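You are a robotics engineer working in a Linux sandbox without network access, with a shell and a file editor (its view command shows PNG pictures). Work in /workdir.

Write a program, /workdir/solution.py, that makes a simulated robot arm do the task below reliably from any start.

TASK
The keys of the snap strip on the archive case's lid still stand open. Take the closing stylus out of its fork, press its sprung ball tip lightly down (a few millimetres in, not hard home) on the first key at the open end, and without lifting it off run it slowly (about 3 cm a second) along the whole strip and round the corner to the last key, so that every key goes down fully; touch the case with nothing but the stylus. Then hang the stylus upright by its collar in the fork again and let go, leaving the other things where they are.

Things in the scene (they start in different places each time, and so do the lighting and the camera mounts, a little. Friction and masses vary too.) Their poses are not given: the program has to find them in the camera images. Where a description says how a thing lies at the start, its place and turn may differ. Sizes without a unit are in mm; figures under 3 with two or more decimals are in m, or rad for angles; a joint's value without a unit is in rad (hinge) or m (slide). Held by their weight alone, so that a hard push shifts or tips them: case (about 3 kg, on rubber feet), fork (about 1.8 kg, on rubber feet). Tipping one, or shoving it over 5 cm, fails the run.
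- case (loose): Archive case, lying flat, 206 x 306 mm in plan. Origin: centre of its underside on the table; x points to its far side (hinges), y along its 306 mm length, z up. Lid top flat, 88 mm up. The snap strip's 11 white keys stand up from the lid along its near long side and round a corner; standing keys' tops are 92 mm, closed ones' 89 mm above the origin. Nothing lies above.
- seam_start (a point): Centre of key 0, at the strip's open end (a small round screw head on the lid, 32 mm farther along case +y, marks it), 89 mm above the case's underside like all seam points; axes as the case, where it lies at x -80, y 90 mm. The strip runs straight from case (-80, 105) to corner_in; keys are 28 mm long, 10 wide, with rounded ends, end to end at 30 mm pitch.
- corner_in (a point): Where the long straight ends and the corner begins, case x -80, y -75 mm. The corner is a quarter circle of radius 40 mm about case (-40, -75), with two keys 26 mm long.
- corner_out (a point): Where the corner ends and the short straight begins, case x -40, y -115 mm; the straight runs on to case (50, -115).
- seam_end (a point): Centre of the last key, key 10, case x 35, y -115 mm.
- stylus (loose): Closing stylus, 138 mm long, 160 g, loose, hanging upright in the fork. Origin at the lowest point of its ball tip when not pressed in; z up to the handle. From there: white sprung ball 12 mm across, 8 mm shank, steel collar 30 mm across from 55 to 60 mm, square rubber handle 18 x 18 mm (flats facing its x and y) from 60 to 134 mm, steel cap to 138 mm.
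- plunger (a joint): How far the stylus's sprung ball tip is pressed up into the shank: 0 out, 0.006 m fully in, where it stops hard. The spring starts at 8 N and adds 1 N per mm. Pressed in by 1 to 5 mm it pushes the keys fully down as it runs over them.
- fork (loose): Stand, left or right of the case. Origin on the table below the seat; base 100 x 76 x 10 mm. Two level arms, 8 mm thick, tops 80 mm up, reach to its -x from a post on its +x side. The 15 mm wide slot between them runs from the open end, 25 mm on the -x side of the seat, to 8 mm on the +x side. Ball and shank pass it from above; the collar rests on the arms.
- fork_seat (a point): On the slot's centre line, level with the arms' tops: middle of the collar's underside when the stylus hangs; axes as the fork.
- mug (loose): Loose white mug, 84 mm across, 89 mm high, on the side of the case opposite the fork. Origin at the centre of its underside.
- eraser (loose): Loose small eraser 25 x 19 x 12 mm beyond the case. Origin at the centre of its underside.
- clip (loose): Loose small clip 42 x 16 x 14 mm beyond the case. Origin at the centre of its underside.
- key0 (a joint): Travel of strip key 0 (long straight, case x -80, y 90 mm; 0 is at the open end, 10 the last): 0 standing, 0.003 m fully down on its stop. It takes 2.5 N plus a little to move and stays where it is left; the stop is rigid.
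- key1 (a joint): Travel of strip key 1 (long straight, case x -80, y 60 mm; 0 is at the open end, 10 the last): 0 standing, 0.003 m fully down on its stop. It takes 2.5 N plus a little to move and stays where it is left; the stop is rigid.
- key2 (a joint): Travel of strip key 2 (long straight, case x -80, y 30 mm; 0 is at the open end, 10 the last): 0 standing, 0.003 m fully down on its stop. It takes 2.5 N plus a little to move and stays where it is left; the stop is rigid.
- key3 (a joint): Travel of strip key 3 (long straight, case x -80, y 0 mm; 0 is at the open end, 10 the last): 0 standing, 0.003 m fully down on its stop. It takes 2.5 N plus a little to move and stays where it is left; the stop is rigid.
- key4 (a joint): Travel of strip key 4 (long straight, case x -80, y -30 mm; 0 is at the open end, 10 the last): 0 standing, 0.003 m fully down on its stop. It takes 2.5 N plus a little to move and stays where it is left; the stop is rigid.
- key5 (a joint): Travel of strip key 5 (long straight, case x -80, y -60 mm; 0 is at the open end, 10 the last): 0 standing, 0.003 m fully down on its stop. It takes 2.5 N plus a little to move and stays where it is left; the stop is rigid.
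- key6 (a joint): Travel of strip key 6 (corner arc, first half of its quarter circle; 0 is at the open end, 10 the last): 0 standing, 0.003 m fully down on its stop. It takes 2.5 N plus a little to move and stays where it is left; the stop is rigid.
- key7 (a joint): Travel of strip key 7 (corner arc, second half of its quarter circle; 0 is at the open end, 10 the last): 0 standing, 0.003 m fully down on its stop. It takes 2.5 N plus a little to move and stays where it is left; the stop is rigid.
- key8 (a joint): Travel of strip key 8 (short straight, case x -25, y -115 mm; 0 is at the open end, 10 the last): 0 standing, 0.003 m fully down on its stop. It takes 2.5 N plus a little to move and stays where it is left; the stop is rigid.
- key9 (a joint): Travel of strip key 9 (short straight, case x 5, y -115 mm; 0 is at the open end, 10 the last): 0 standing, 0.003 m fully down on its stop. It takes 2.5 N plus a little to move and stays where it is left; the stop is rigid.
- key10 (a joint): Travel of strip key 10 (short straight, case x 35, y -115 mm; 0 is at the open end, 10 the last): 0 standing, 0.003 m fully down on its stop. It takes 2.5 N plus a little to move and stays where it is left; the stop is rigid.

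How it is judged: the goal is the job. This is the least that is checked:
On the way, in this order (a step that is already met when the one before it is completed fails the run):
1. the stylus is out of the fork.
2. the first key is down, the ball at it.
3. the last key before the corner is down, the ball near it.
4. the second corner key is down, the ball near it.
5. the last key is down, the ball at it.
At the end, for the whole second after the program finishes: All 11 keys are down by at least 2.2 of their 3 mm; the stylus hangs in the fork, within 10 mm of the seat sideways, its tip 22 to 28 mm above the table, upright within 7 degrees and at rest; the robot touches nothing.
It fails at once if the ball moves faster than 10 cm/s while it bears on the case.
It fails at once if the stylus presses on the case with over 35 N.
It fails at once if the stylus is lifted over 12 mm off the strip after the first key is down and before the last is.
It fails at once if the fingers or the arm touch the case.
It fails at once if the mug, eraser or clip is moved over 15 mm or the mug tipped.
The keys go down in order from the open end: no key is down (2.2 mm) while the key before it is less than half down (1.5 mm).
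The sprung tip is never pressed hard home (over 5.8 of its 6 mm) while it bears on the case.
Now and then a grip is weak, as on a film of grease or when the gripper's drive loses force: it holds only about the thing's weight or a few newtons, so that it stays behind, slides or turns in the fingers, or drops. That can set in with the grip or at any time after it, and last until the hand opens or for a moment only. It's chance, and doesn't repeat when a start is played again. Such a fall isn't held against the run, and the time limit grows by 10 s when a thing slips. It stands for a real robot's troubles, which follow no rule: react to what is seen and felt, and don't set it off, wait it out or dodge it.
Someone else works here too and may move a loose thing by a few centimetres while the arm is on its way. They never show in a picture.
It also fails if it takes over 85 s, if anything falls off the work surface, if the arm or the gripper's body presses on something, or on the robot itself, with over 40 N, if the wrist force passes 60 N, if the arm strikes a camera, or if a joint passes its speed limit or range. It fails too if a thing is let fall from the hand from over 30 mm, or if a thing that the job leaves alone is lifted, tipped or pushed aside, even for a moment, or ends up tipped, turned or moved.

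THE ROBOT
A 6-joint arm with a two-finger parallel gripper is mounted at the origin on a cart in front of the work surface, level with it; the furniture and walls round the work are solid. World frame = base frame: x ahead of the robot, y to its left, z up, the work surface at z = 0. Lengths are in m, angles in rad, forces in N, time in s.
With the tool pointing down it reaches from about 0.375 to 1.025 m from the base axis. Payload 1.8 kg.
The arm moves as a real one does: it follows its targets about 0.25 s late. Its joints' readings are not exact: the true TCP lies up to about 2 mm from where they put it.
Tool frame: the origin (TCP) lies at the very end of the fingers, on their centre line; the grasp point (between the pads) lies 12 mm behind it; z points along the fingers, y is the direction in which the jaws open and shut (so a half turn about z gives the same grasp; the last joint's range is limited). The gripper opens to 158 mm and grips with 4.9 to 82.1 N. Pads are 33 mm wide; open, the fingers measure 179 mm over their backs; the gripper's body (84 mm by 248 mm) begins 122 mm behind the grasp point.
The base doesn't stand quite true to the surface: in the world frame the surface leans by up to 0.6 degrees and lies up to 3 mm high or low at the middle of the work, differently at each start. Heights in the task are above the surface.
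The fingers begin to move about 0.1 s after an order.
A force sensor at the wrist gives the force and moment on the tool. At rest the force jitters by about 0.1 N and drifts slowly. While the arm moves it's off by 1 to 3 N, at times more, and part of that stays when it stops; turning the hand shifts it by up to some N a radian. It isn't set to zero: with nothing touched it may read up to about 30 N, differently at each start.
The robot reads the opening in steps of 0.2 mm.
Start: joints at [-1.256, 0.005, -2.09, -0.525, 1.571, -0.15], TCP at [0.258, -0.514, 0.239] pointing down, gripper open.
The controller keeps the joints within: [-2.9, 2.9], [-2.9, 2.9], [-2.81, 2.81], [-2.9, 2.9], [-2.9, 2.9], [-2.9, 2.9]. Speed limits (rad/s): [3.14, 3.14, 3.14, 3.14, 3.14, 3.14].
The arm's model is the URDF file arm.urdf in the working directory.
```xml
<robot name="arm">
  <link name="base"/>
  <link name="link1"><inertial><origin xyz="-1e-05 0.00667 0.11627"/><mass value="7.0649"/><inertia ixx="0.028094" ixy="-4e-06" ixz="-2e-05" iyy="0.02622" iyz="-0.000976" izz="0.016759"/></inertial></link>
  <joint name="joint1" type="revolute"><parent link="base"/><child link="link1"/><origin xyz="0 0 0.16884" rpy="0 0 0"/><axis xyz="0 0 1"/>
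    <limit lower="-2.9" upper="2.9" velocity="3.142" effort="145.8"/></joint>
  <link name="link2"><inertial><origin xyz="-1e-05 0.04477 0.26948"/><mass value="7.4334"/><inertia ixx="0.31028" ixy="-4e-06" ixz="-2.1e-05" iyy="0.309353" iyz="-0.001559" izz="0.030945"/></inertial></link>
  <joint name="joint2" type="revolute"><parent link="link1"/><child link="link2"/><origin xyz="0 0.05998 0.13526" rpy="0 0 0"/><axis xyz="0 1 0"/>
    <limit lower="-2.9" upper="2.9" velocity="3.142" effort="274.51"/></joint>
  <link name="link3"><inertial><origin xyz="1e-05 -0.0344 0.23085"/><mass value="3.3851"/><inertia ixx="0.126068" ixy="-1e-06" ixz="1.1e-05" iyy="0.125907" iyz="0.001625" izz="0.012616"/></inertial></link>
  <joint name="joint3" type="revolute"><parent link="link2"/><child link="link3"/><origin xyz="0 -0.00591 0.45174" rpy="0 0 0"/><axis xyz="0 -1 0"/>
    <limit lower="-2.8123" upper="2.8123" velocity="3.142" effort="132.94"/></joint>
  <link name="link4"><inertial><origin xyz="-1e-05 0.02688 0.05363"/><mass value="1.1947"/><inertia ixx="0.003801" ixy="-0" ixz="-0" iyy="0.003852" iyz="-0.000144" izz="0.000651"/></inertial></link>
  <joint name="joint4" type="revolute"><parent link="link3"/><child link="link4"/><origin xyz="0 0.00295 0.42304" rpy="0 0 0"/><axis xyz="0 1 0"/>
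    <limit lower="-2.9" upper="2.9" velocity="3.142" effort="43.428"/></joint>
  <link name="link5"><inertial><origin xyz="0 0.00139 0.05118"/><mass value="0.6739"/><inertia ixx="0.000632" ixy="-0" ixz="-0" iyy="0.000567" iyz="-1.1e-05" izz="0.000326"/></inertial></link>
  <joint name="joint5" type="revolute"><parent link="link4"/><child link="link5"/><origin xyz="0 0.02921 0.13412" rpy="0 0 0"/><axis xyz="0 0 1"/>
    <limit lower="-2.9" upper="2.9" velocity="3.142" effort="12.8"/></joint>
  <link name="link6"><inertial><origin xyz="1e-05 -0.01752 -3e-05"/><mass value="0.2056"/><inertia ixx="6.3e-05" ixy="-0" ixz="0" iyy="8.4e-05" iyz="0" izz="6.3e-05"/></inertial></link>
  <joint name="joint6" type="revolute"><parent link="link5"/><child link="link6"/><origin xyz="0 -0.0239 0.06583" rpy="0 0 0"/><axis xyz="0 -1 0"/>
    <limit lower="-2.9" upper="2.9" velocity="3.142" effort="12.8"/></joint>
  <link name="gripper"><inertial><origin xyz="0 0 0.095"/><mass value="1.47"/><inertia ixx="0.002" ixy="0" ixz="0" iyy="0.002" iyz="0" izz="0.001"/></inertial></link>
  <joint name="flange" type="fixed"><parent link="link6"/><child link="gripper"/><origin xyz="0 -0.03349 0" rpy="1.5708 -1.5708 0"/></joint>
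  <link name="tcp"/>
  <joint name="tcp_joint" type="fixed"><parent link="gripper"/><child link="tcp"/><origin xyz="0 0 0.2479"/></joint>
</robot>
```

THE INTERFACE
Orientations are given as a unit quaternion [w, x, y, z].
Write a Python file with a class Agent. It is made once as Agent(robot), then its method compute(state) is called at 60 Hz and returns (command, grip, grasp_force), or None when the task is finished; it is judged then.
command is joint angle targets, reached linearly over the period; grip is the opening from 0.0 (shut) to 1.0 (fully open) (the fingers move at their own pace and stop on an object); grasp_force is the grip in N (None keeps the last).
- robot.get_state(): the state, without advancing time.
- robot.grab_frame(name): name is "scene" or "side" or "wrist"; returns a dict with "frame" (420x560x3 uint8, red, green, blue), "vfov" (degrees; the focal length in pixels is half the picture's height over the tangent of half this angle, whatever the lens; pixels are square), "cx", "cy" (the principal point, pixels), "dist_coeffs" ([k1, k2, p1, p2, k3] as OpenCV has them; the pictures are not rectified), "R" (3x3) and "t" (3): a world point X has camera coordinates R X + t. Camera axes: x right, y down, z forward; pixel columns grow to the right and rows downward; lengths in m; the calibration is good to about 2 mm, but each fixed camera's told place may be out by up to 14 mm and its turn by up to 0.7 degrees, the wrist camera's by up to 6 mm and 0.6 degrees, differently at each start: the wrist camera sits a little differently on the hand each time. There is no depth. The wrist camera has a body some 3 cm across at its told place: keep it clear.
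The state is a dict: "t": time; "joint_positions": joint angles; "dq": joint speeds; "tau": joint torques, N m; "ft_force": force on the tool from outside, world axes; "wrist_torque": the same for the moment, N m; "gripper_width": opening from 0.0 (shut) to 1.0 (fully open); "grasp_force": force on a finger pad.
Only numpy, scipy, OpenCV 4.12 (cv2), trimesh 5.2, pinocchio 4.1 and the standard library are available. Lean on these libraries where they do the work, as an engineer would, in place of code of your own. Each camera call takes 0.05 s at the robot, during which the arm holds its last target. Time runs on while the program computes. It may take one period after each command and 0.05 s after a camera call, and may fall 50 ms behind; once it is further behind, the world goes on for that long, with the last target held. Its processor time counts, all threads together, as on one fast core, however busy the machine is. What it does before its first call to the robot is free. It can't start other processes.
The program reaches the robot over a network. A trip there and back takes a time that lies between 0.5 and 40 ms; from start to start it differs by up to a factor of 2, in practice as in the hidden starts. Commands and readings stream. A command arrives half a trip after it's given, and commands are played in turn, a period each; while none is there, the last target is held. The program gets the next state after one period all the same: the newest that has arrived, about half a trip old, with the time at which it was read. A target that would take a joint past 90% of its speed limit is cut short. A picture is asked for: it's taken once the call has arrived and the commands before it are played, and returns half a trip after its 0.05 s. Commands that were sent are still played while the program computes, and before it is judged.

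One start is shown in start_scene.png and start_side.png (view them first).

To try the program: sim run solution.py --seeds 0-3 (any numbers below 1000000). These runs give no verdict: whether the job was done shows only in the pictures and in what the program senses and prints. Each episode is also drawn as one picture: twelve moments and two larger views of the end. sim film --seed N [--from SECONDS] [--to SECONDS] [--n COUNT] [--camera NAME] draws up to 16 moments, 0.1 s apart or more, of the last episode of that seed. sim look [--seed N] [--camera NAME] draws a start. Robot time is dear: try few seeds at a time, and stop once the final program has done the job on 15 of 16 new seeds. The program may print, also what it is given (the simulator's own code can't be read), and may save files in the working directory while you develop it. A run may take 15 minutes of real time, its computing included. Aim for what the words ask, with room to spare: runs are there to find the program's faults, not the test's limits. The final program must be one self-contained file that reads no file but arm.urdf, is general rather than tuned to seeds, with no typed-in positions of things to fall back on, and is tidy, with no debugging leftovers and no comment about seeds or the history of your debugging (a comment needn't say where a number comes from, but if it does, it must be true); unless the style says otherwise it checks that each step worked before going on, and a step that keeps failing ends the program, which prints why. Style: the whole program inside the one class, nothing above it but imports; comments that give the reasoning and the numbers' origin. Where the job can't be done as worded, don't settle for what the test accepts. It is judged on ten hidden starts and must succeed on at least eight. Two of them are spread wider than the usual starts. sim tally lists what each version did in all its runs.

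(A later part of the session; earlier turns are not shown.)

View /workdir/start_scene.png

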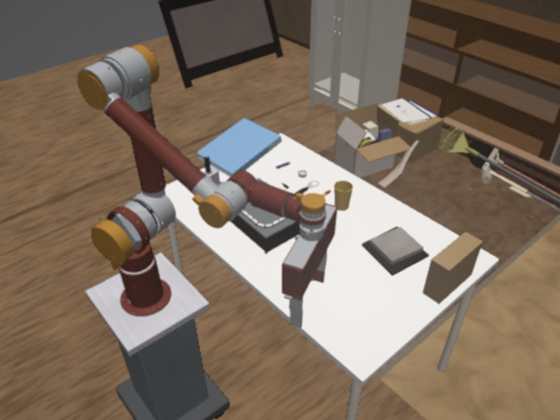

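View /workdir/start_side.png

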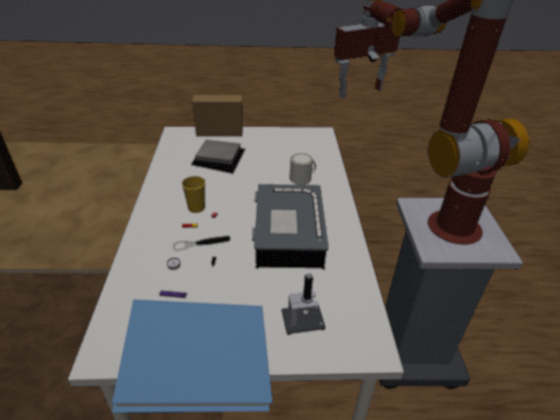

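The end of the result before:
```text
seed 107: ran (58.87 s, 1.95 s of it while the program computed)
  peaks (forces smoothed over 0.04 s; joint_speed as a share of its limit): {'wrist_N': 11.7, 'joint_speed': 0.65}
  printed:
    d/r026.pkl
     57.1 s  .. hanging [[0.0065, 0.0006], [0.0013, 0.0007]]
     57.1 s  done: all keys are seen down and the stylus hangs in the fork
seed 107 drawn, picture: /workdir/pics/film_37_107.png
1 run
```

```bash
cd /workdir && cat lib.py | head -40; cat > t20.py <<'E'
from lib import *
import sys
for n in map(int,sys.argv[1:]):
    D=load(n);print('run',n)
    for v in D['views']:
        if v['held'] is None: continue
        a,view=at(v);h=a.fit_held(view)
        if h is None: print('%.1f None'%v['t']);continue
        marks=np.array([(0,0,a.COLLAR_TOP),(0,0,a.CAP_TOP)])
        b,c=(a.project(view,a.apply(view.hand@T,marks)) for T in (a.held,h))
        print('%.1f'%v['t'],(c-b)[:,1].round(2),((a.DOWN@h)[:3,3]*1e3).round(1),'pitch %.2f'%np.degrees((a.DOWN@h)[0,2]))
E
python3 t20.py 26; python3 pl3.py 26; python3 pl.py 26 27 47
```

View /workdir/p.png

```text
import pickle,cv2,numpy as np,importlib
from types import SimpleNamespace as NS
import solution
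np.set_printoptions(precision=4,suppress=True,linewidth=170)
class Rb:
    def get_state(s): return dict(joint_positions=np.array([-1.256, 0.005, -2.09, -0.525, 1.571, -0.15]),t=0,gripper_width=1)
def load(n): return pickle.load(open('d/r%03d.pkl'%n,'rb'))
def at(v,a=None):
    a=a or solution.Agent(Rb())
    for k in('mount','zoom','case','fork','held'): setattr(a,k,v[k])
    w=NS(**v); w.gray=v['gray'].astype(np.float32); return a,w
def grid(ims,n,name='m.png'):
    ims=[i if i.ndim==3 else cv2.cvtColor(i,cv2.COLOR_GRAY2BGR) for i in ims]
    while len(ims)%n: ims.append(ims[0]*0)
    cv2.imwrite(name,np.vstack([np.hstack(ims[i:i+n]) for i in range(0,len(ims),n)]))
def plot(t,rows,name='p.png',W=1600,H=220):
    out=[]
    for lab,Y in rows:
        Y=np.array(Y).reshape(len(t),-1);im=np.full((H,W,3),255,np.uint8);lo,hi=Y.min(),Y.max()+1e-9
        X=(t-t[0])/(t[-1]-t[0])*(W-60)+55
        for g in np.arange(np.ceil(t[0]),t[-1]):
            x=int(np.interp(g,t,X));cv2.line(im,(x,0),(x,H),(225,225,225));cv2.putText(im,'%d'%g,(x,H-2),0,.4,(0,0,0))
        for g in np.linspace(lo,hi,6):
            y=int(H-15-(g-lo)/(hi-lo)*(H-30));cv2.line(im,(55,y),(W,y),(225,225,225));cv2.putText(im,'%.2f'%g,(0,y),0,.4,(0,0,0))
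        for y,c in zip(Y.T,[(0,0,220),(0,160,0),(220,0,0),(0,0,0)]):
            cv2.polylines(im,[np.c_[X,H-15-(y-lo)/(hi-lo)*(H-30)].astype(np.int32)],False,c)
        cv2.putText(im,lab,(70,14),0,.5,(0,0,0));out.append(im)
    cv2.imwrite(name,np.vstack(out))
run 26
20.9 [-1.25 -2.9 ] [  0.   -0.7 -64.6] pitch 0.14
21.7 [-0.14 -0.22] [ -0.1  -0.5 -62.6] pitch 0.67
23.6 [-0.1   0.22] [  0.   -0.6 -62.2] pitch 0.59
25.4 [-0.07  0.02] [ -0.1  -0.4 -62.4] pitch 0.65
26.8 [0.02 0.04] [ -0.2  -0.5 -62.4] pitch 0.69
27.2 [0.05 0.13] [ -0.2  -0.5 -62.4] pitch 0.68
27.5 [0.25 0.94] [  0.   -0.6 -61.5] pitch 0.59
27.8 [ 0.03 -0.05] [ -0.2  -0.5 -62.4] pitch 0.71
28.1 [0.07 0.39] [ -0.1  -0.5 -62.1] pitch 0.62
28.4 [0.24 0.88] [ -0.   -0.5 -61.6] pitch 0.60
28.7 [0.08 0.01] [ -0.3  -0.5 -62.3] pitch 0.73
29.1 [-0.32  0.87] [  0.5  -0.6 -62.3] pitch 0.27
29.4 [0.19 0.08] [ -0.3  -0.5 -62. ] pitch 0.79
30.0 [-0.15 -0.19] [ -0.2  -0.3 -62.7] pitch 0.65
32.8 [-0.01  0.1 ] [ -0.2   0.6 -62.5] pitch 0.64
36.5 [0.01 0.14] [ -0.2   0.6 -62.6] pitch 0.63
39.9 [0.07 0.28] [ -0.1   0.7 -62.2] pitch 0.65
42.7 [-0.15  0.11] [ -0.   -0.7 -62.7] pitch 0.55
44.3 [-0.04  0.52] [  0.1  -0.6 -62.1] pitch 0.53
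45.2 [-0.23  0.42] [  0.2  -0.7 -62.4] pitch 0.45
46.0 [-0.07  0.43] [  0.1  -0.8 -62.1] pitch 0.56
48.8 [-0.12  0.32] [  0.1  -0.6 -62.1] pitch 0.56
50.5 [-0.05 -0.12] [ -0.2  -0.5 -62.5] pitch 0.69
52.3 [0.09 0.03] [ -0.3  -0.5 -62.2] pitch 0.74
26 t0 28.0 lat -1.5 1.2 Fz 9.9 11.7 v 25.8 drag 3.5 peaks [69, 80, 58, 83, 68, 91, 60, 86, 69, 79, 80, 68, 63, 60, 64, 67]
```

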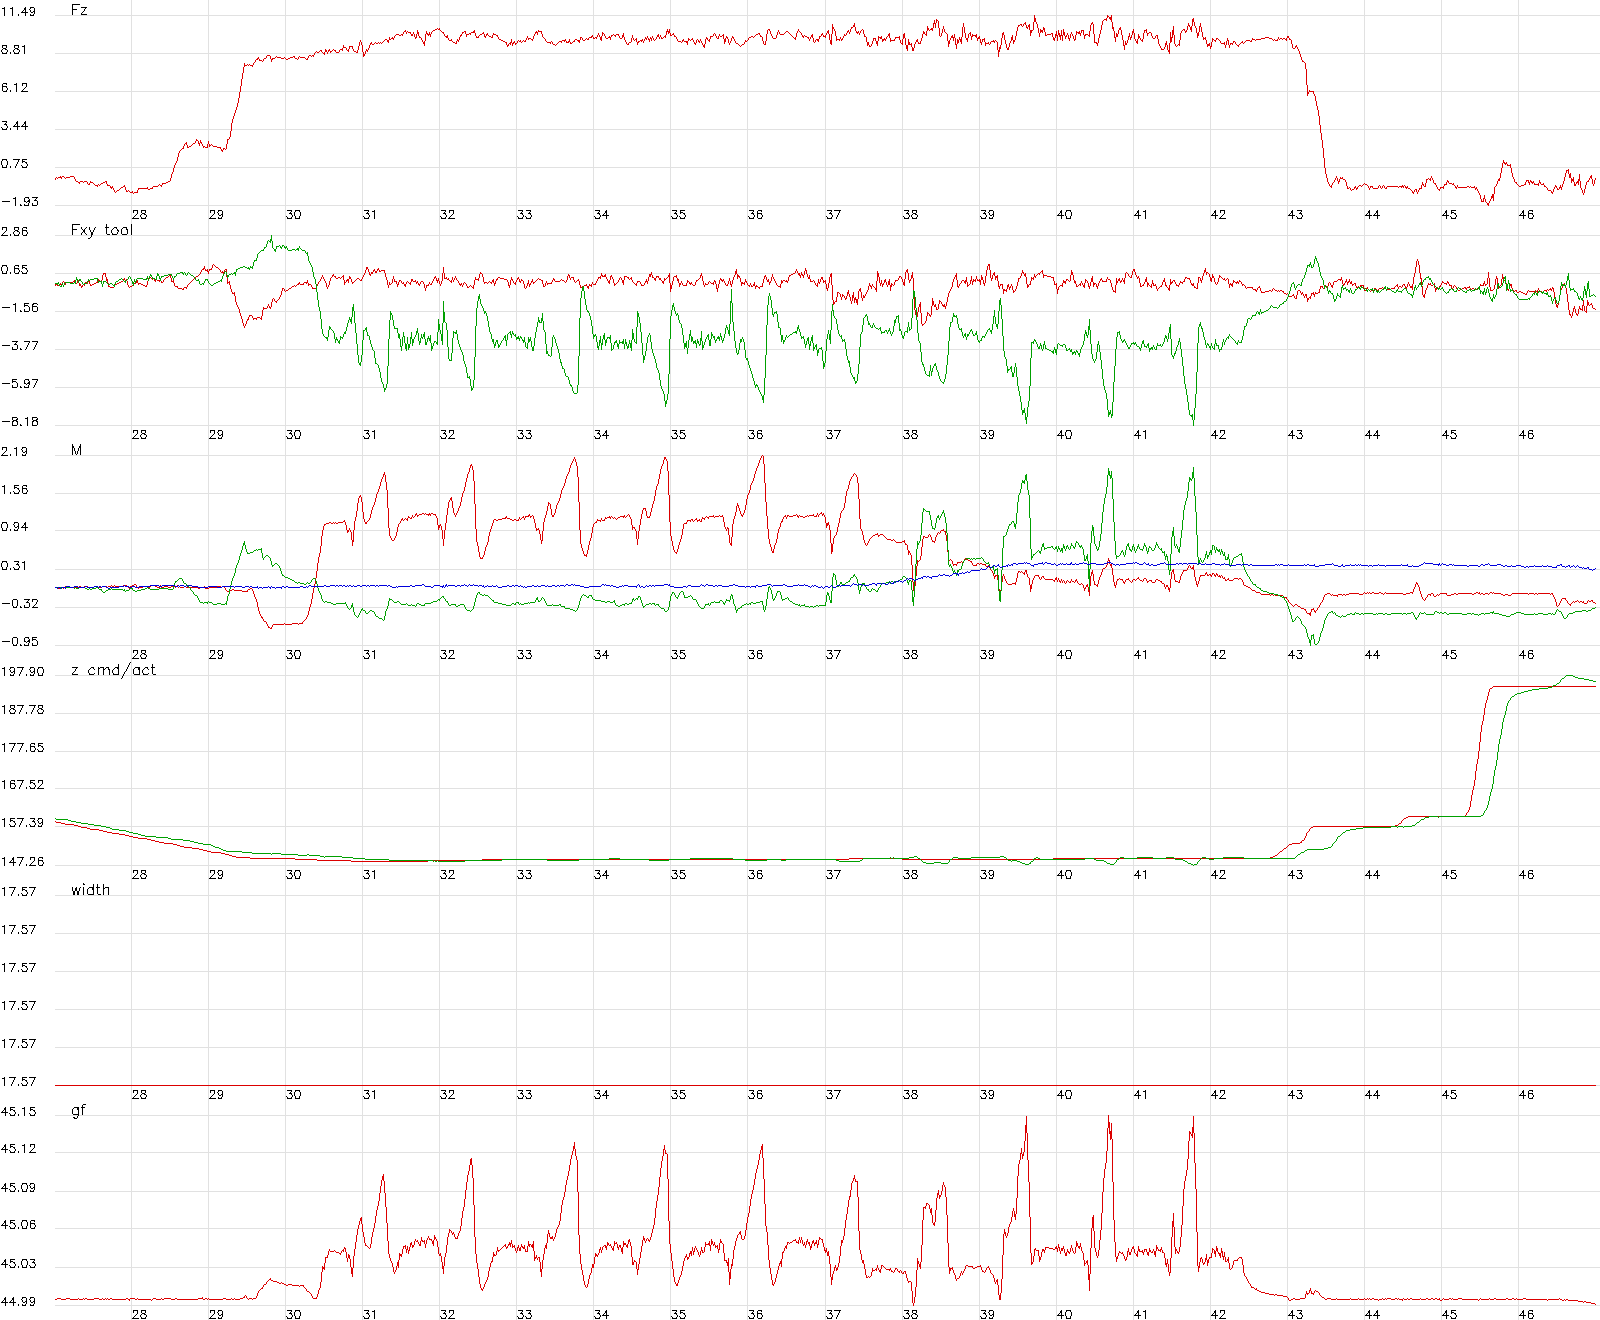

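```bash
cd /workdir && mk(){ (cat solution.py tail.py; echo "PLAN=$2"; cat fault.py) > $1; }; mk f1.py "[('stroke',5.3,2.0,0.12,True)]"; sim run f1.py --seeds 107 | cut -c1-200; python3 t20.py 27 | tail -25; python3 pl3.py 27; python3 pl.py 27 27 52
```

View /workdir/p.png

```text
seed 107: ran (60.84 s, 2.0 s of it while the program computed)
  peaks (forces smoothed over 0.04 s; joint_speed as a share of its limit): {'wrist_N': 11.56, 'joint_speed': 0.65}
  printed:
    d/r027.pkl
     35.4 s  ## fault (35.4167, 2.0, 0.12, True)
     35.5 s  ## fault over
     35.6 s  the grip has given way on the strip
     59.1 s  .. hanging [[0.0079, 0.0], [0.0006, 0.0006]]
     59.1 s  done: all keys are seen down and the stylus hangs in the fork
seed 107 drawn, picture: /workdir/pics/film_38_107.png
1 run
21.8 [-0.14 -0.15] [  0.4  -0.5 -62.7] pitch 0.51
23.7 [-0.04 -0.28] [  0.3  -0.5 -62.4] pitch 0.62
25.5 [-0.03 -0.08] [  0.3  -0.4 -62.5] pitch 0.56
26.9 [-0.    0.03] [  0.3  -0.5 -62.4] pitch 0.56
27.2 [0.34 0.46] [  0.2  -0.5 -61.7] pitch 0.64
27.5 [-0.06  0.25] [  0.5  -0.5 -62.3] pitch 0.46
27.8 [0.09 0.25] [  0.4  -0.5 -62.2] pitch 0.55
28.1 [0.1 0.2] [  0.3  -0.5 -62.1] pitch 0.57
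28.5 [0.11 0.23] [  0.3  -0.5 -62.1] pitch 0.57
28.8 [0.09 0.06] [  0.3  -0.5 -62.1] pitch 0.61
29.1 [0.25 0.3 ] [  0.3  -0.6 -61.8] pitch 0.65
29.4 [0.26 0.32] [  0.2  -0.5 -61.9] pitch 0.63
30.1 [ 0.12 -0.97] [ -0.1  -0.4 -62.4] pitch 0.93
32.9 [0.13 0.12] [  0.3   0.6 -62. ] pitch 0.62
36.3 [0.79 0.72] [  0.1  -1.  -60. ] pitch 0.95
36.9 [0.94 0.4 ] [ -0.1  -0.9 -60. ] pitch 1.12
38.4 [1.06 0.65] [ -0.2   0.2 -60.2] pitch 1.07
41.7 [0.62 0.29] [ -0.    0.5 -61.2] pitch 0.88
44.5 [0.91 0.43] [ -0.1  -1.1 -60. ] pitch 1.09
46.1 [0.71 0.29] [  0.   -1.1 -60.4] pitch 1.00
47.0 [0.76 0.27] [  0.   -1.1 -60. ] pitch 1.08
47.8 [0.63 0.32] [  0.2  -1.2 -60. ] pitch 1.00
50.6 [0.89 0.24] [ -0.2  -1.1 -60.4] pitch 1.10
52.3 [0.88 0.32] [ -0.1  -0.9 -60. ] pitch 1.11
54.1 [0.92 0.37] [ -0.1  -0.9 -60. ] pitch 1.12
27 t0 28.1 lat -1.8 1.3 Fz 9.7 11.6 v 22.5 drag 3.4 peaks [65, 60, 73, 67, 73, 61, 81, 63, 83, 95, 65, 84, 75, 62, 69, 67, 69, 66]
```

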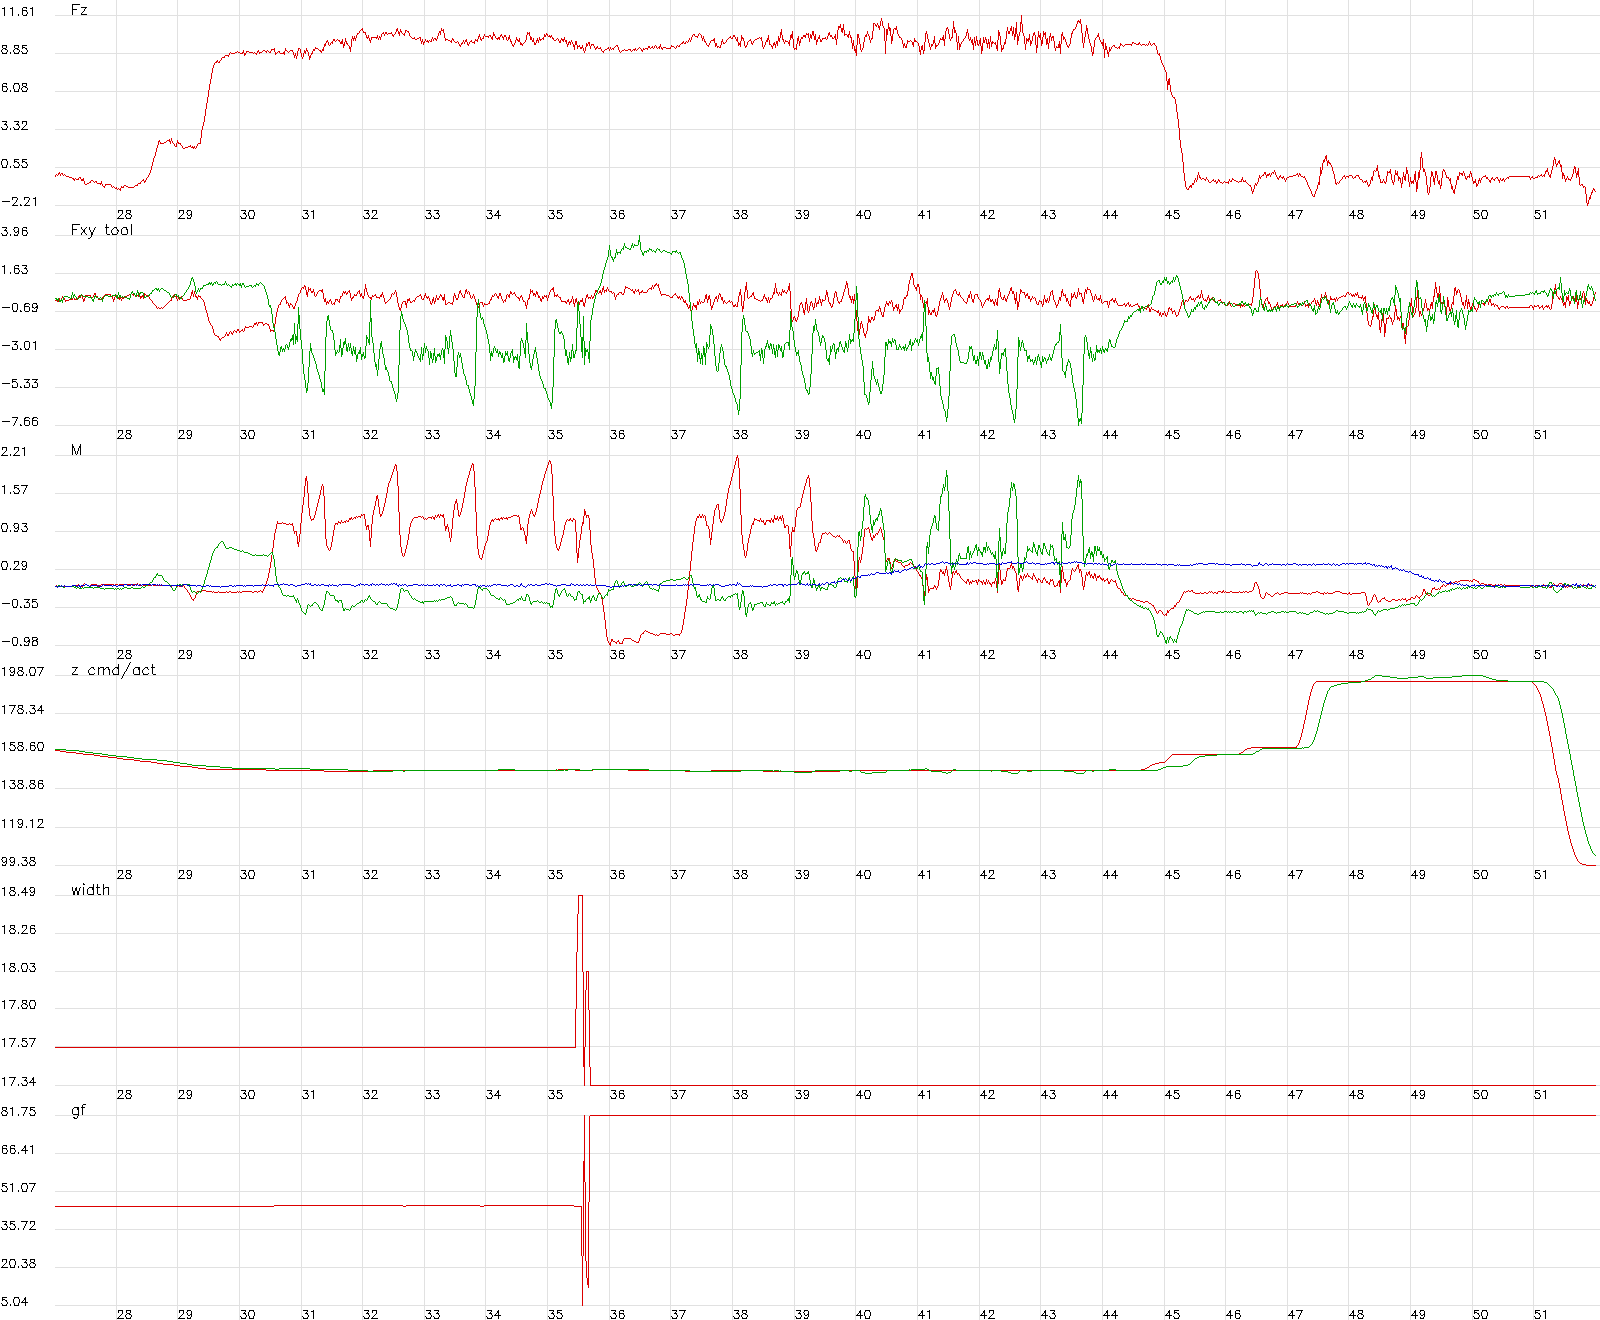

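```bash
cd /workdir && (cat solution.py tail.py; cat <<'E'
_B4=Agent
class Agent(_B4):
    _n=0
    def watch(s,x,must_see):
        r=super().watch(x,must_see)
        if x>.14 and s._n==0: s._n=1;s.weak=True;s.say('## forced regrip')
        return r
E
) > f2.py; sim run f2.py --seeds 107 | cut -c1-200; python3 t20.py 28 | tail -25; python3 pl3.py 28; python3 pl.py 28 27 52
```

View /workdir/p.png

```text
seed 107: ran (62.24 s, 1.98 s of it while the program computed)
  peaks (forces smoothed over 0.04 s; joint_speed as a share of its limit): {'wrist_N': 11.54, 'joint_speed': 0.64}
  printed:
    d/r028.pkl
     36.5 s  ## forced regrip
     36.5 s  the grip has given way on the strip
     37.9 s  gripping afresh on the strip
     60.4 s  .. hanging [[0.0058, 0.0013], [0.0013, -0.0025]]
     60.4 s  done: all keys are seen down and the stylus hangs in the fork
seed 107 drawn, picture: /workdir/pics/film_39_107.png
1 run
26.8 [ 0.03 -0.  ] [ -0.1  -0.5 -62.3] pitch 0.68
27.2 [-0.02  0.05] [ -0.   -0.5 -62.4] pitch 0.63
27.5 [0.18 0.29] [ -0.1  -0.5 -62. ] pitch 0.69
27.8 [0.   0.08] [ -0.   -0.5 -62.4] pitch 0.64
28.1 [0.16 0.23] [ -0.1  -0.5 -62. ] pitch 0.70
28.4 [0.54 0.61] [ -0.3  -0.5 -61.7] pitch 0.79
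28.7 [-0.08 -0.06] [ -0.   -0.5 -62.5] pitch 0.63
29.1 [-0.32  0.41] [  0.4  -0.8 -62.4] pitch 0.38
29.4 [0.38 0.2 ] [ -0.3  -0.4 -61.8] pitch 0.84
30.1 [ 0.23 -0.65] [ -0.5  -0.3 -62.1] pitch 1.02
32.8 [ 0.08 -0.06] [ -0.2   0.6 -62.5] pitch 0.71
36.5 [0.09 0.35] [  0.    0.7 -62.1] pitch 0.63
37.3 [0.07 0.99] [  0.3  -0.5 -61.6] pitch 0.47
37.9 [0.14 0.78] [  0.2  -0.3 -61.5] pitch 0.57
38.5 [0.49 2.43] [  0.6  -0.4 -60.2] pitch 0.35
39.1 [0.2  0.07] [  0.4  -0.6 -61.8] pitch 0.10
39.5 [ 0.22 -0.01] [  0.3  -0.1 -62. ] pitch 0.12
42.9 [ 0.   -0.54] [  0.3   0.7 -62.6] pitch 0.12
45.7 [ 0.06 -0.37] [  0.3  -0.6 -62. ] pitch 0.15
47.3 [-0.07 -0.34] [  0.5  -0.5 -62.3] pitch 0.06
48.2 [-0.22 -0.68] [  0.5  -0.6 -62.3] pitch 0.09
49.0 [-0.15 -0.86] [  0.4  -0.6 -62.3] pitch 0.18
51.8 [-0.16 -0.54] [  0.5  -0.6 -62.3] pitch 0.08
53.5 [-0.13 -0.78] [  0.3  -0.4 -62.7] pitch 0.13
55.3 [ 0.32 -0.63] [ -0.   -0.4 -61.9] pitch 0.37
28 t0 28.0 lat -2.1 2.7 Fz 5.9 11.6 v 20.9 drag 3.2 peaks [93, 64, 63, 85, 63, 86, 60, 79, 70, 59, 69, 75, 77, 77, 62, 62, 66, 65, 65]
```

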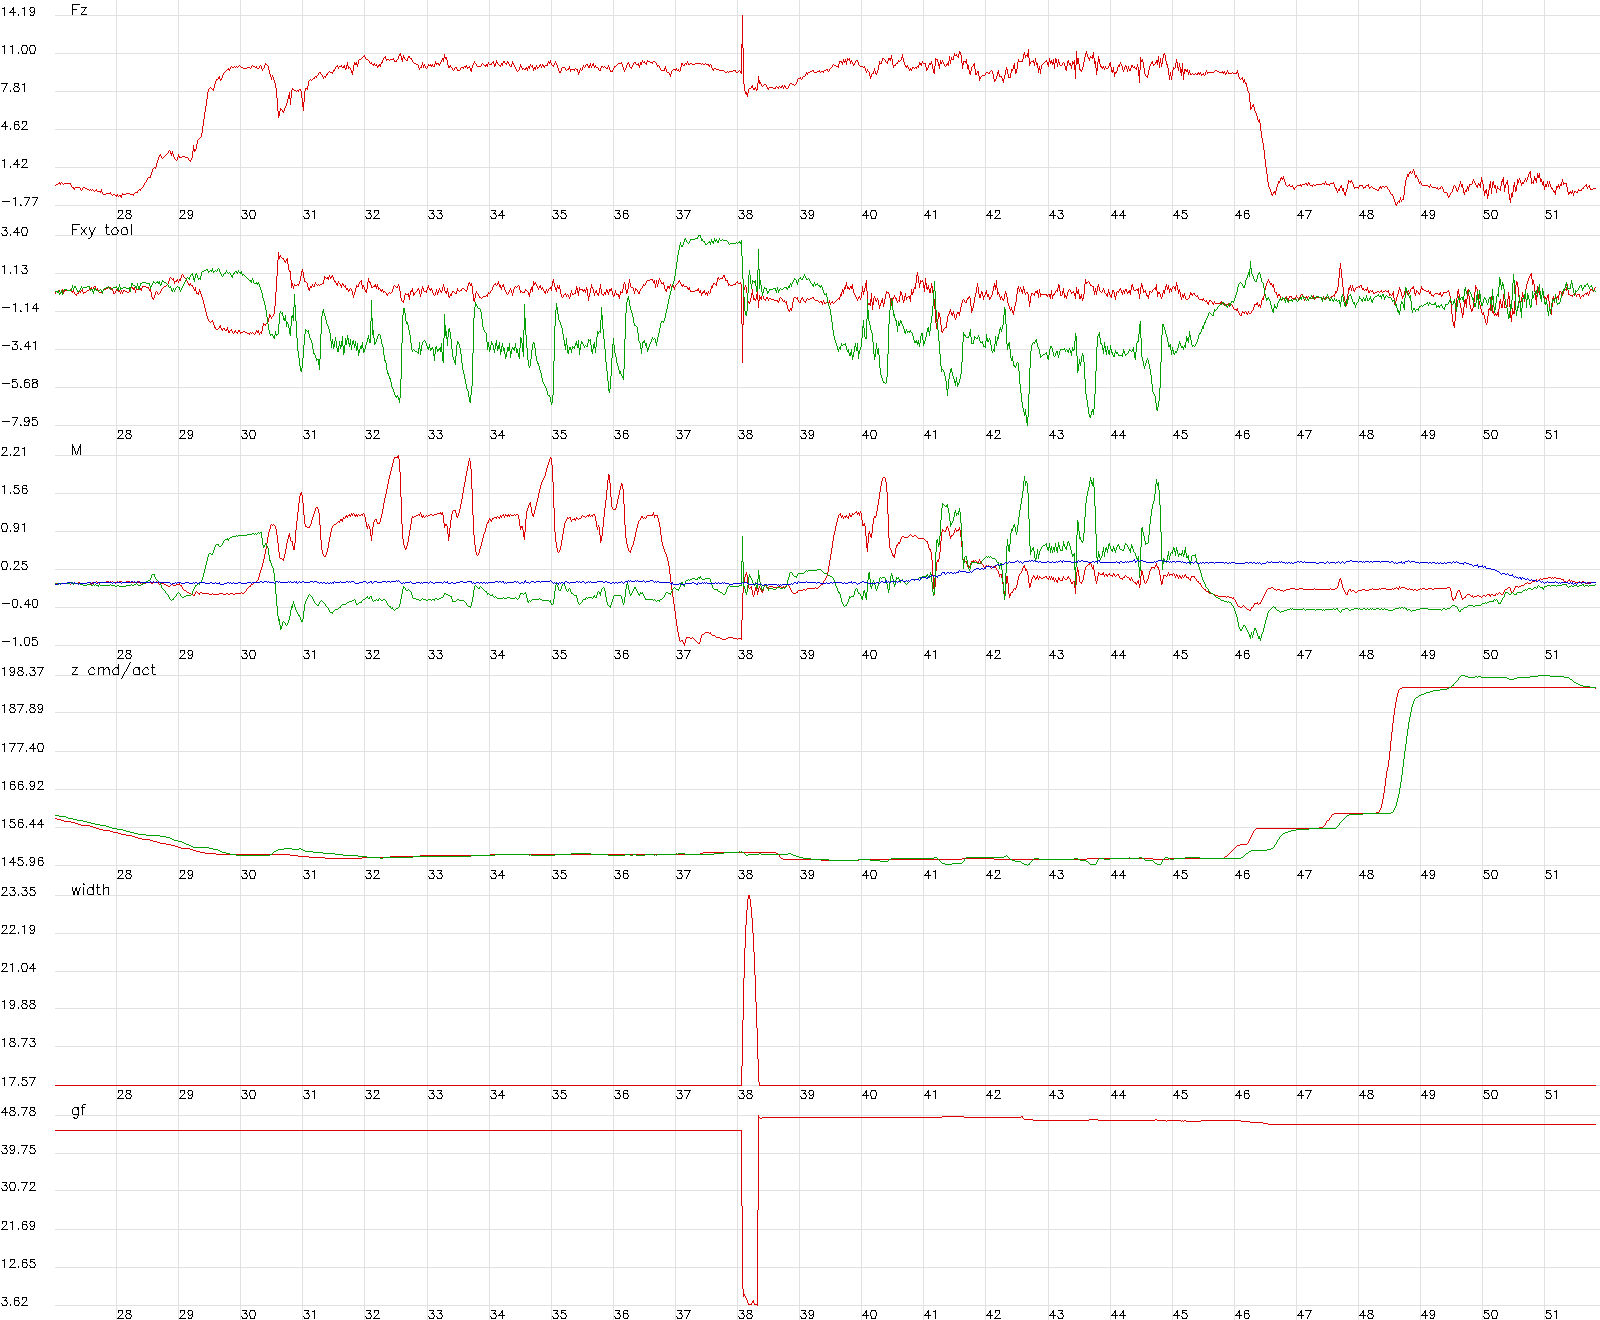

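```bash
cd /workdir && sed -i 's/gf<50/gf<30/' scan.py && python3 scan.py 20 21 22 23 24 25 26; python3 pl.py 25 26 34
```

View /workdir/p.png

```text
20 grips [18.8 26.7 36.  53.6 61.7] dips [(26.9, 0.2, 15.4, 17.8), (51.6, 1.28, 3.7, 18.5), (59.0, 0.57, 14.4, 18.0), (71.8, 0.1, 0.1, 18.0)]
21 grips [20.9 31.  46.1] dips []
22 grips [18.9] dips [(22.0, 0.1, 8.3, 18.3)]
23 grips [18.8 30.9] dips [(20.4, 9.83, 1.3, 18.0), (48.3, 0.1, 0.1, 18.0)]
24 grips [20.7] dips [(23.9, 0.1, 0.0, 18.0)]
25 grips [21.3 35.1] dips [(27.2, 0.03, 10.3, 18.0), (68.7, 6.14, 0.0, 18.0)]
26 grips [21.] dips []
```

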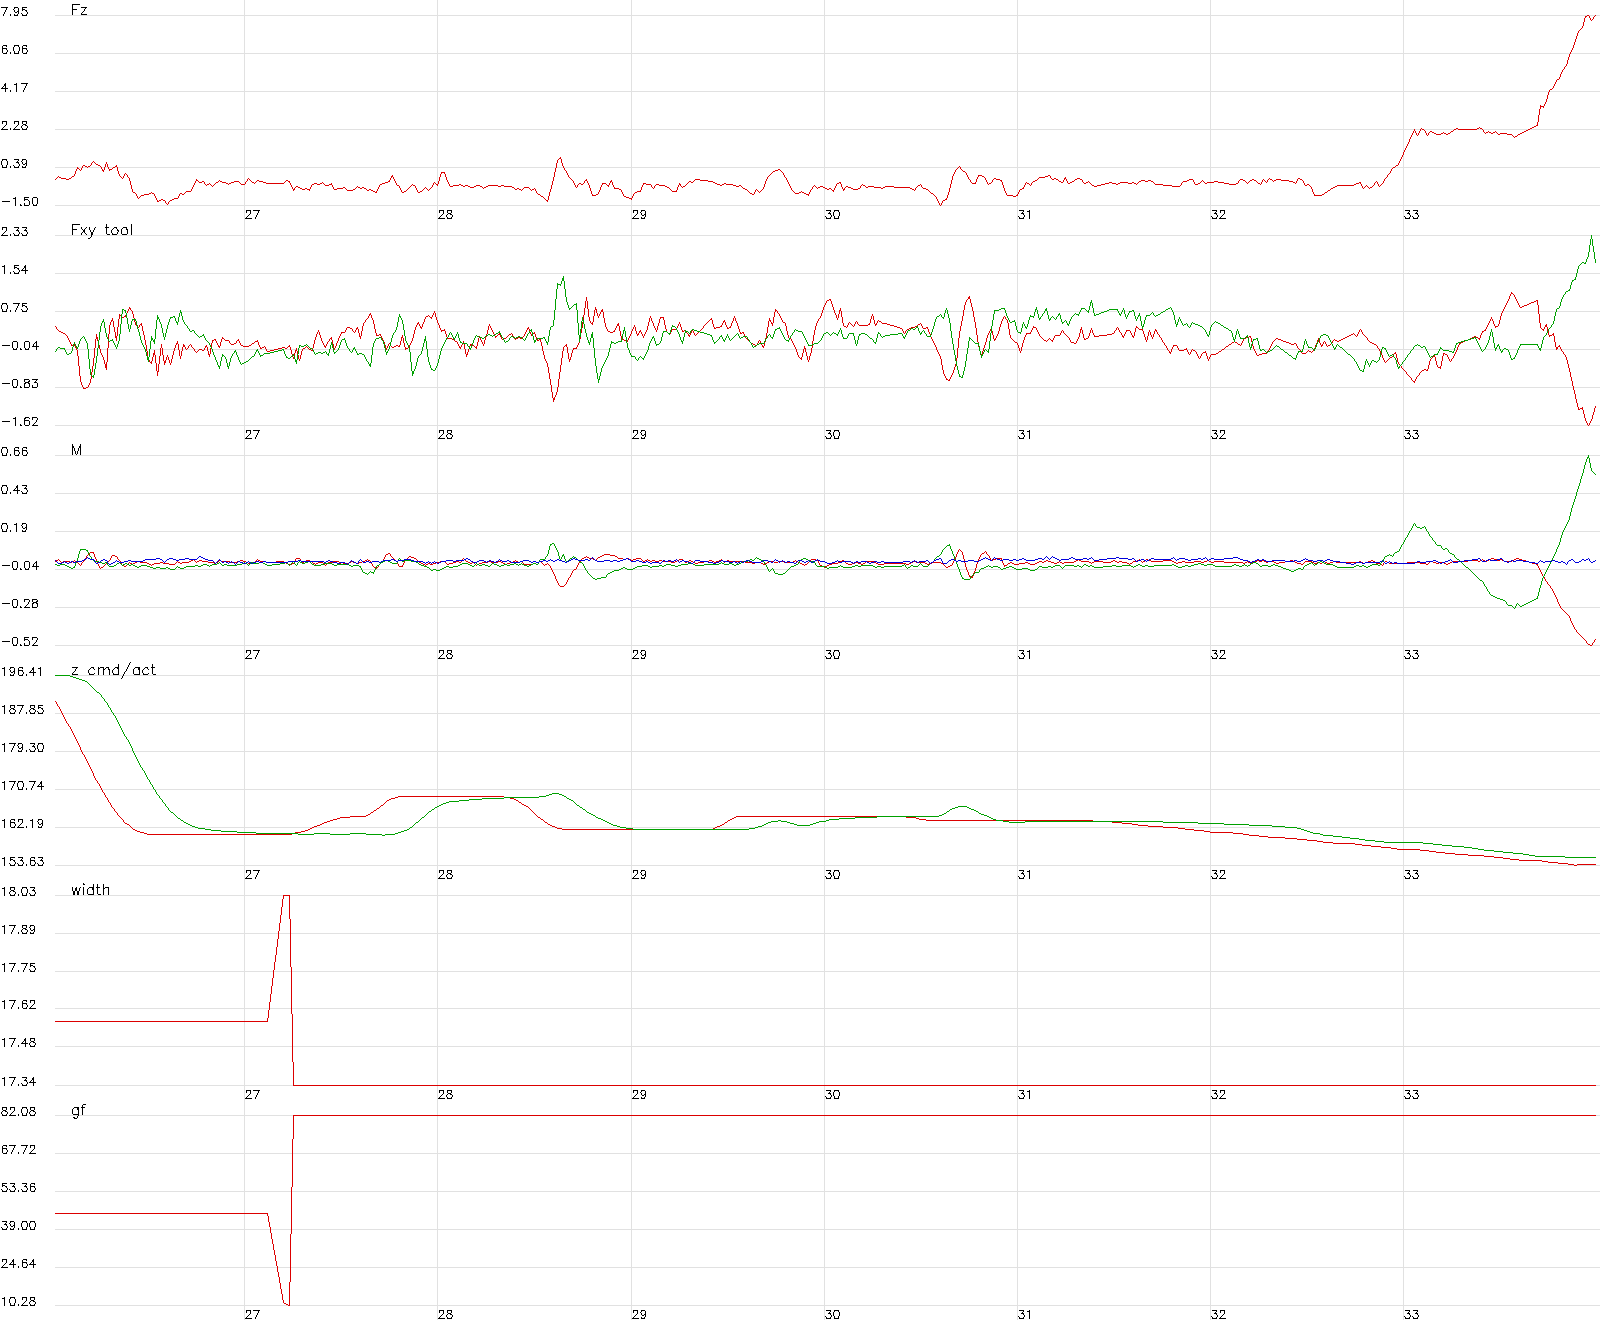

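```bash
cd /workdir && sim run solution.py --seeds 108-111 | cut -c1-260
```

```text
seed 108: ran (63.73 s, 1.87 s of it while the program computed)
  peaks (forces smoothed over 0.04 s; joint_speed as a share of its limit): {'wrist_N': 10.64, 'joint_speed': 0.64}; upsets: ['case was moved 27 mm at 24.6 s']
  printed:
     32.7 s  the stylus has slipped in the fingers
     33.5 s  gripping afresh on the strip
     62.1 s  done: all keys are seen down and the stylus hangs in the fork
seed 109: ran (48.49 s, 1.88 s of it while the program computed)
  peaks (forces smoothed over 0.04 s; joint_speed as a share of its limit): {'wrist_N': 8.84, 'joint_speed': 0.63}
  printed:
     27.1 s  the stylus has slipped in the fingers
     31.1 s  gripping afresh on the strip
     32.1 s  the stylus has slipped in the fingers
     46.8 s  stopped: the stylus will not stay pressed on the strip
seed 110: ran (56.02 s, 1.68 s of it while the program computed)
  peaks (forces smoothed over 0.04 s; joint_speed as a share of its limit): {'wrist_N': 11.13, 'joint_speed': 0.63}
  printed:
     54.4 s  done: all keys are seen down and the stylus hangs in the fork
seed 111: ran (75.02 s, 3.67 s of it while the program computed)
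  peaks (forces smoothed over 0.04 s; joint_speed as a share of its limit): {'wrist_N': 11.46, 'joint_speed': 0.64}
  printed:
     73.7 s  stopped: could not bring the stylus into the fork
seed 108 drawn, picture: /workdir/pics/film_43_108.png
seed 109 drawn, picture: /workdir/pics/film_43_109.png
seed 110 drawn, picture: /workdir/pics/film_43_110.png
seed 111 drawn, picture: /workdir/pics/film_43_111.png
4 run
```

View /workdir/pics/film_43_111.png

```bash
cd /workdir && sim film --seed 109 --from 25.5 --to 37 --n 16 --camera wrist; sim film --seed 111 --from 47 --to 66 --n 16 --camera wrist
```

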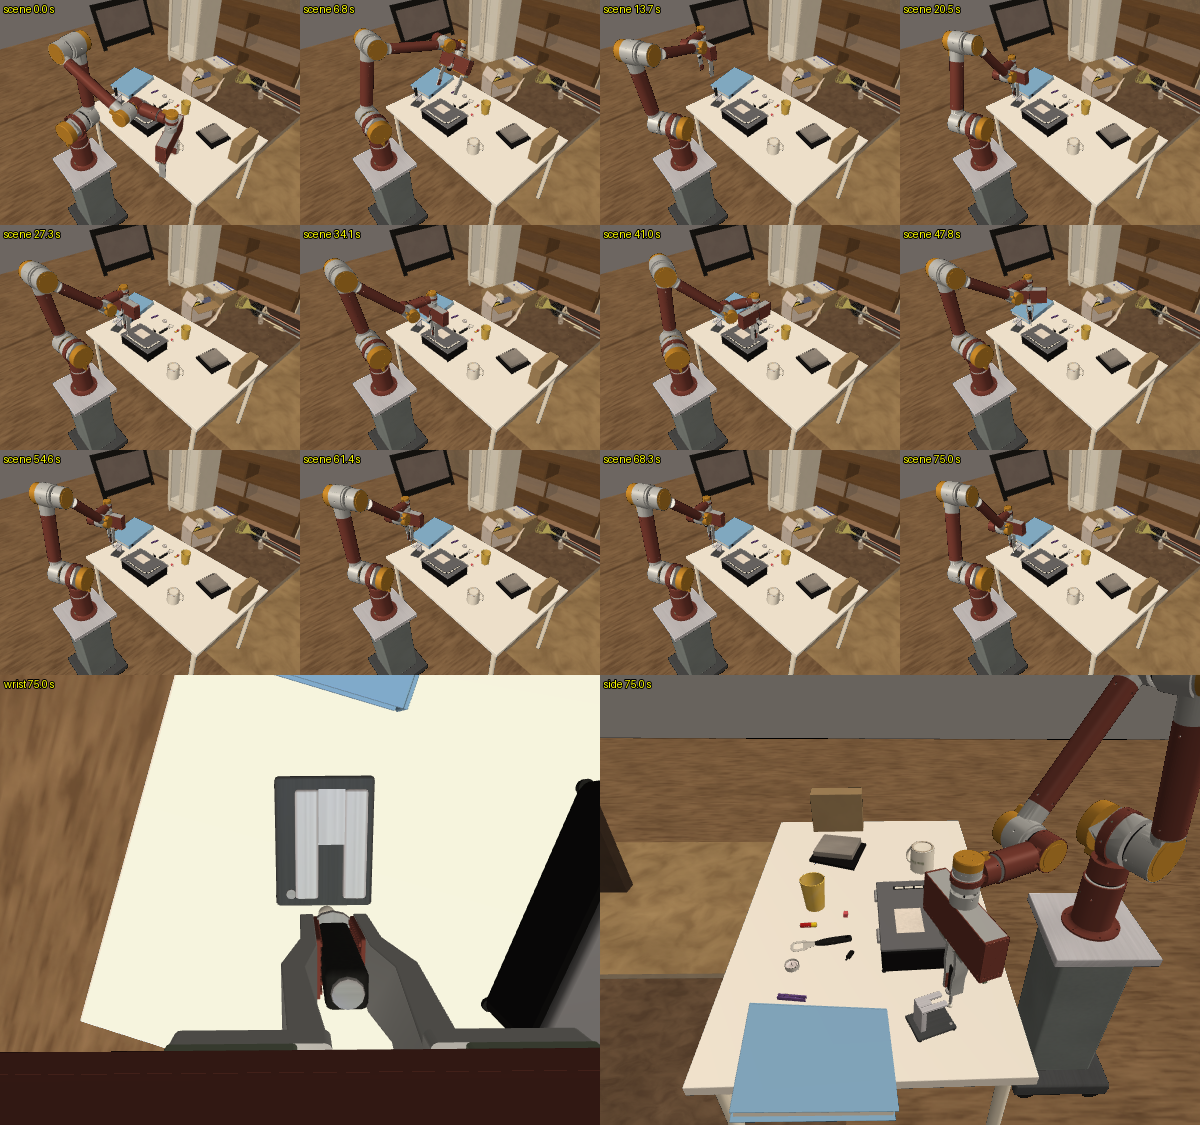

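```text
picture: /workdir/pics/part_1_109.png
picture: /workdir/pics/part_2_111.png
```

View /workdir/pics/part_1_109.png

View /workdir/pics/part_2_111.png

```bash
cd /workdir && sim film --seed 109 --from 30 --to 35 --n 16 --camera side; sim run dev.py --seeds 111 | cut -c1-200
```

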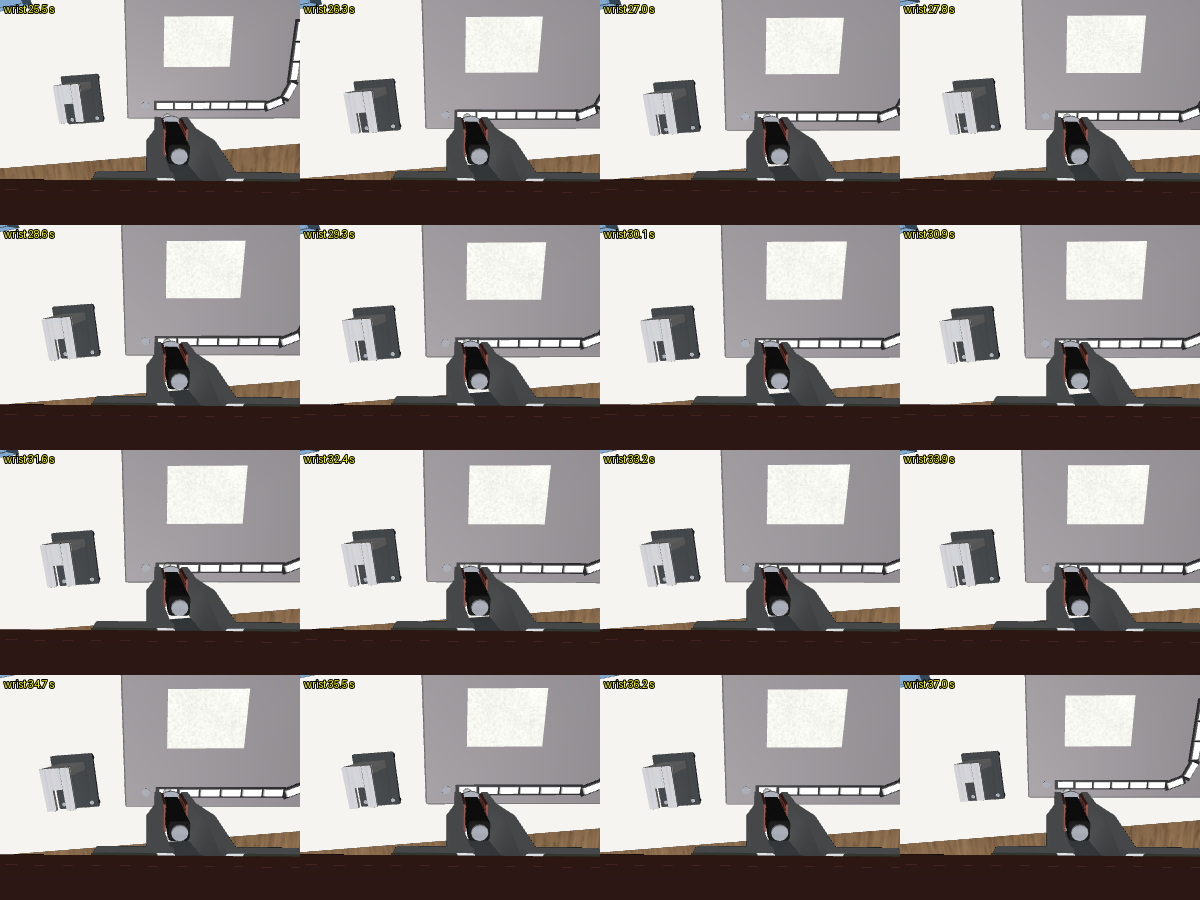

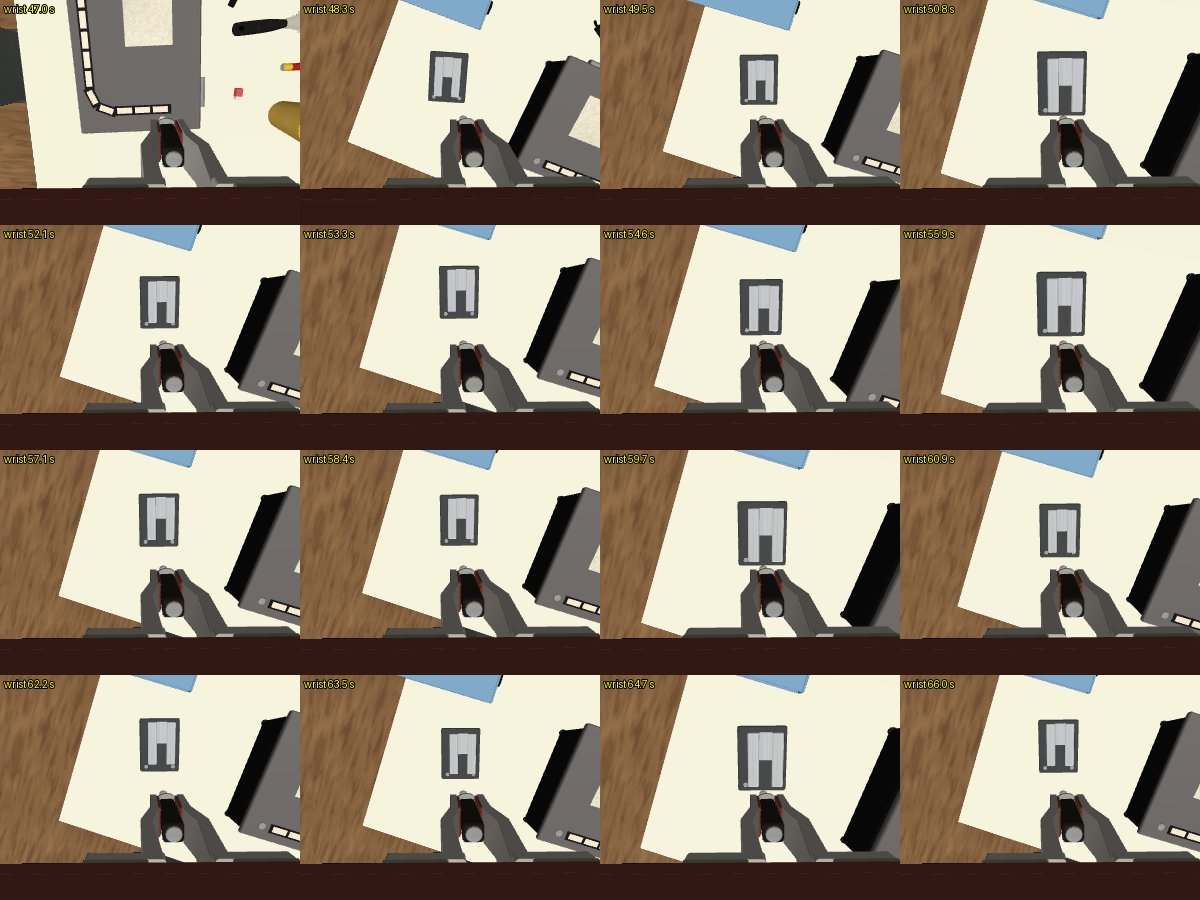

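```text
picture: /workdir/pics/part_3_109.png
seed 111: ran (74.93 s, 3.87 s of it while the program computed)
  peaks (forces smoothed over 0.04 s; joint_speed as a share of its limit): {'wrist_N': 11.37, 'joint_speed': 0.64}
  printed:
    d/r029.pkl
     73.5 s  stopped: could not bring the stylus into the fork
seed 111 drawn, picture: /workdir/pics/film_44_111.png
1 run
```

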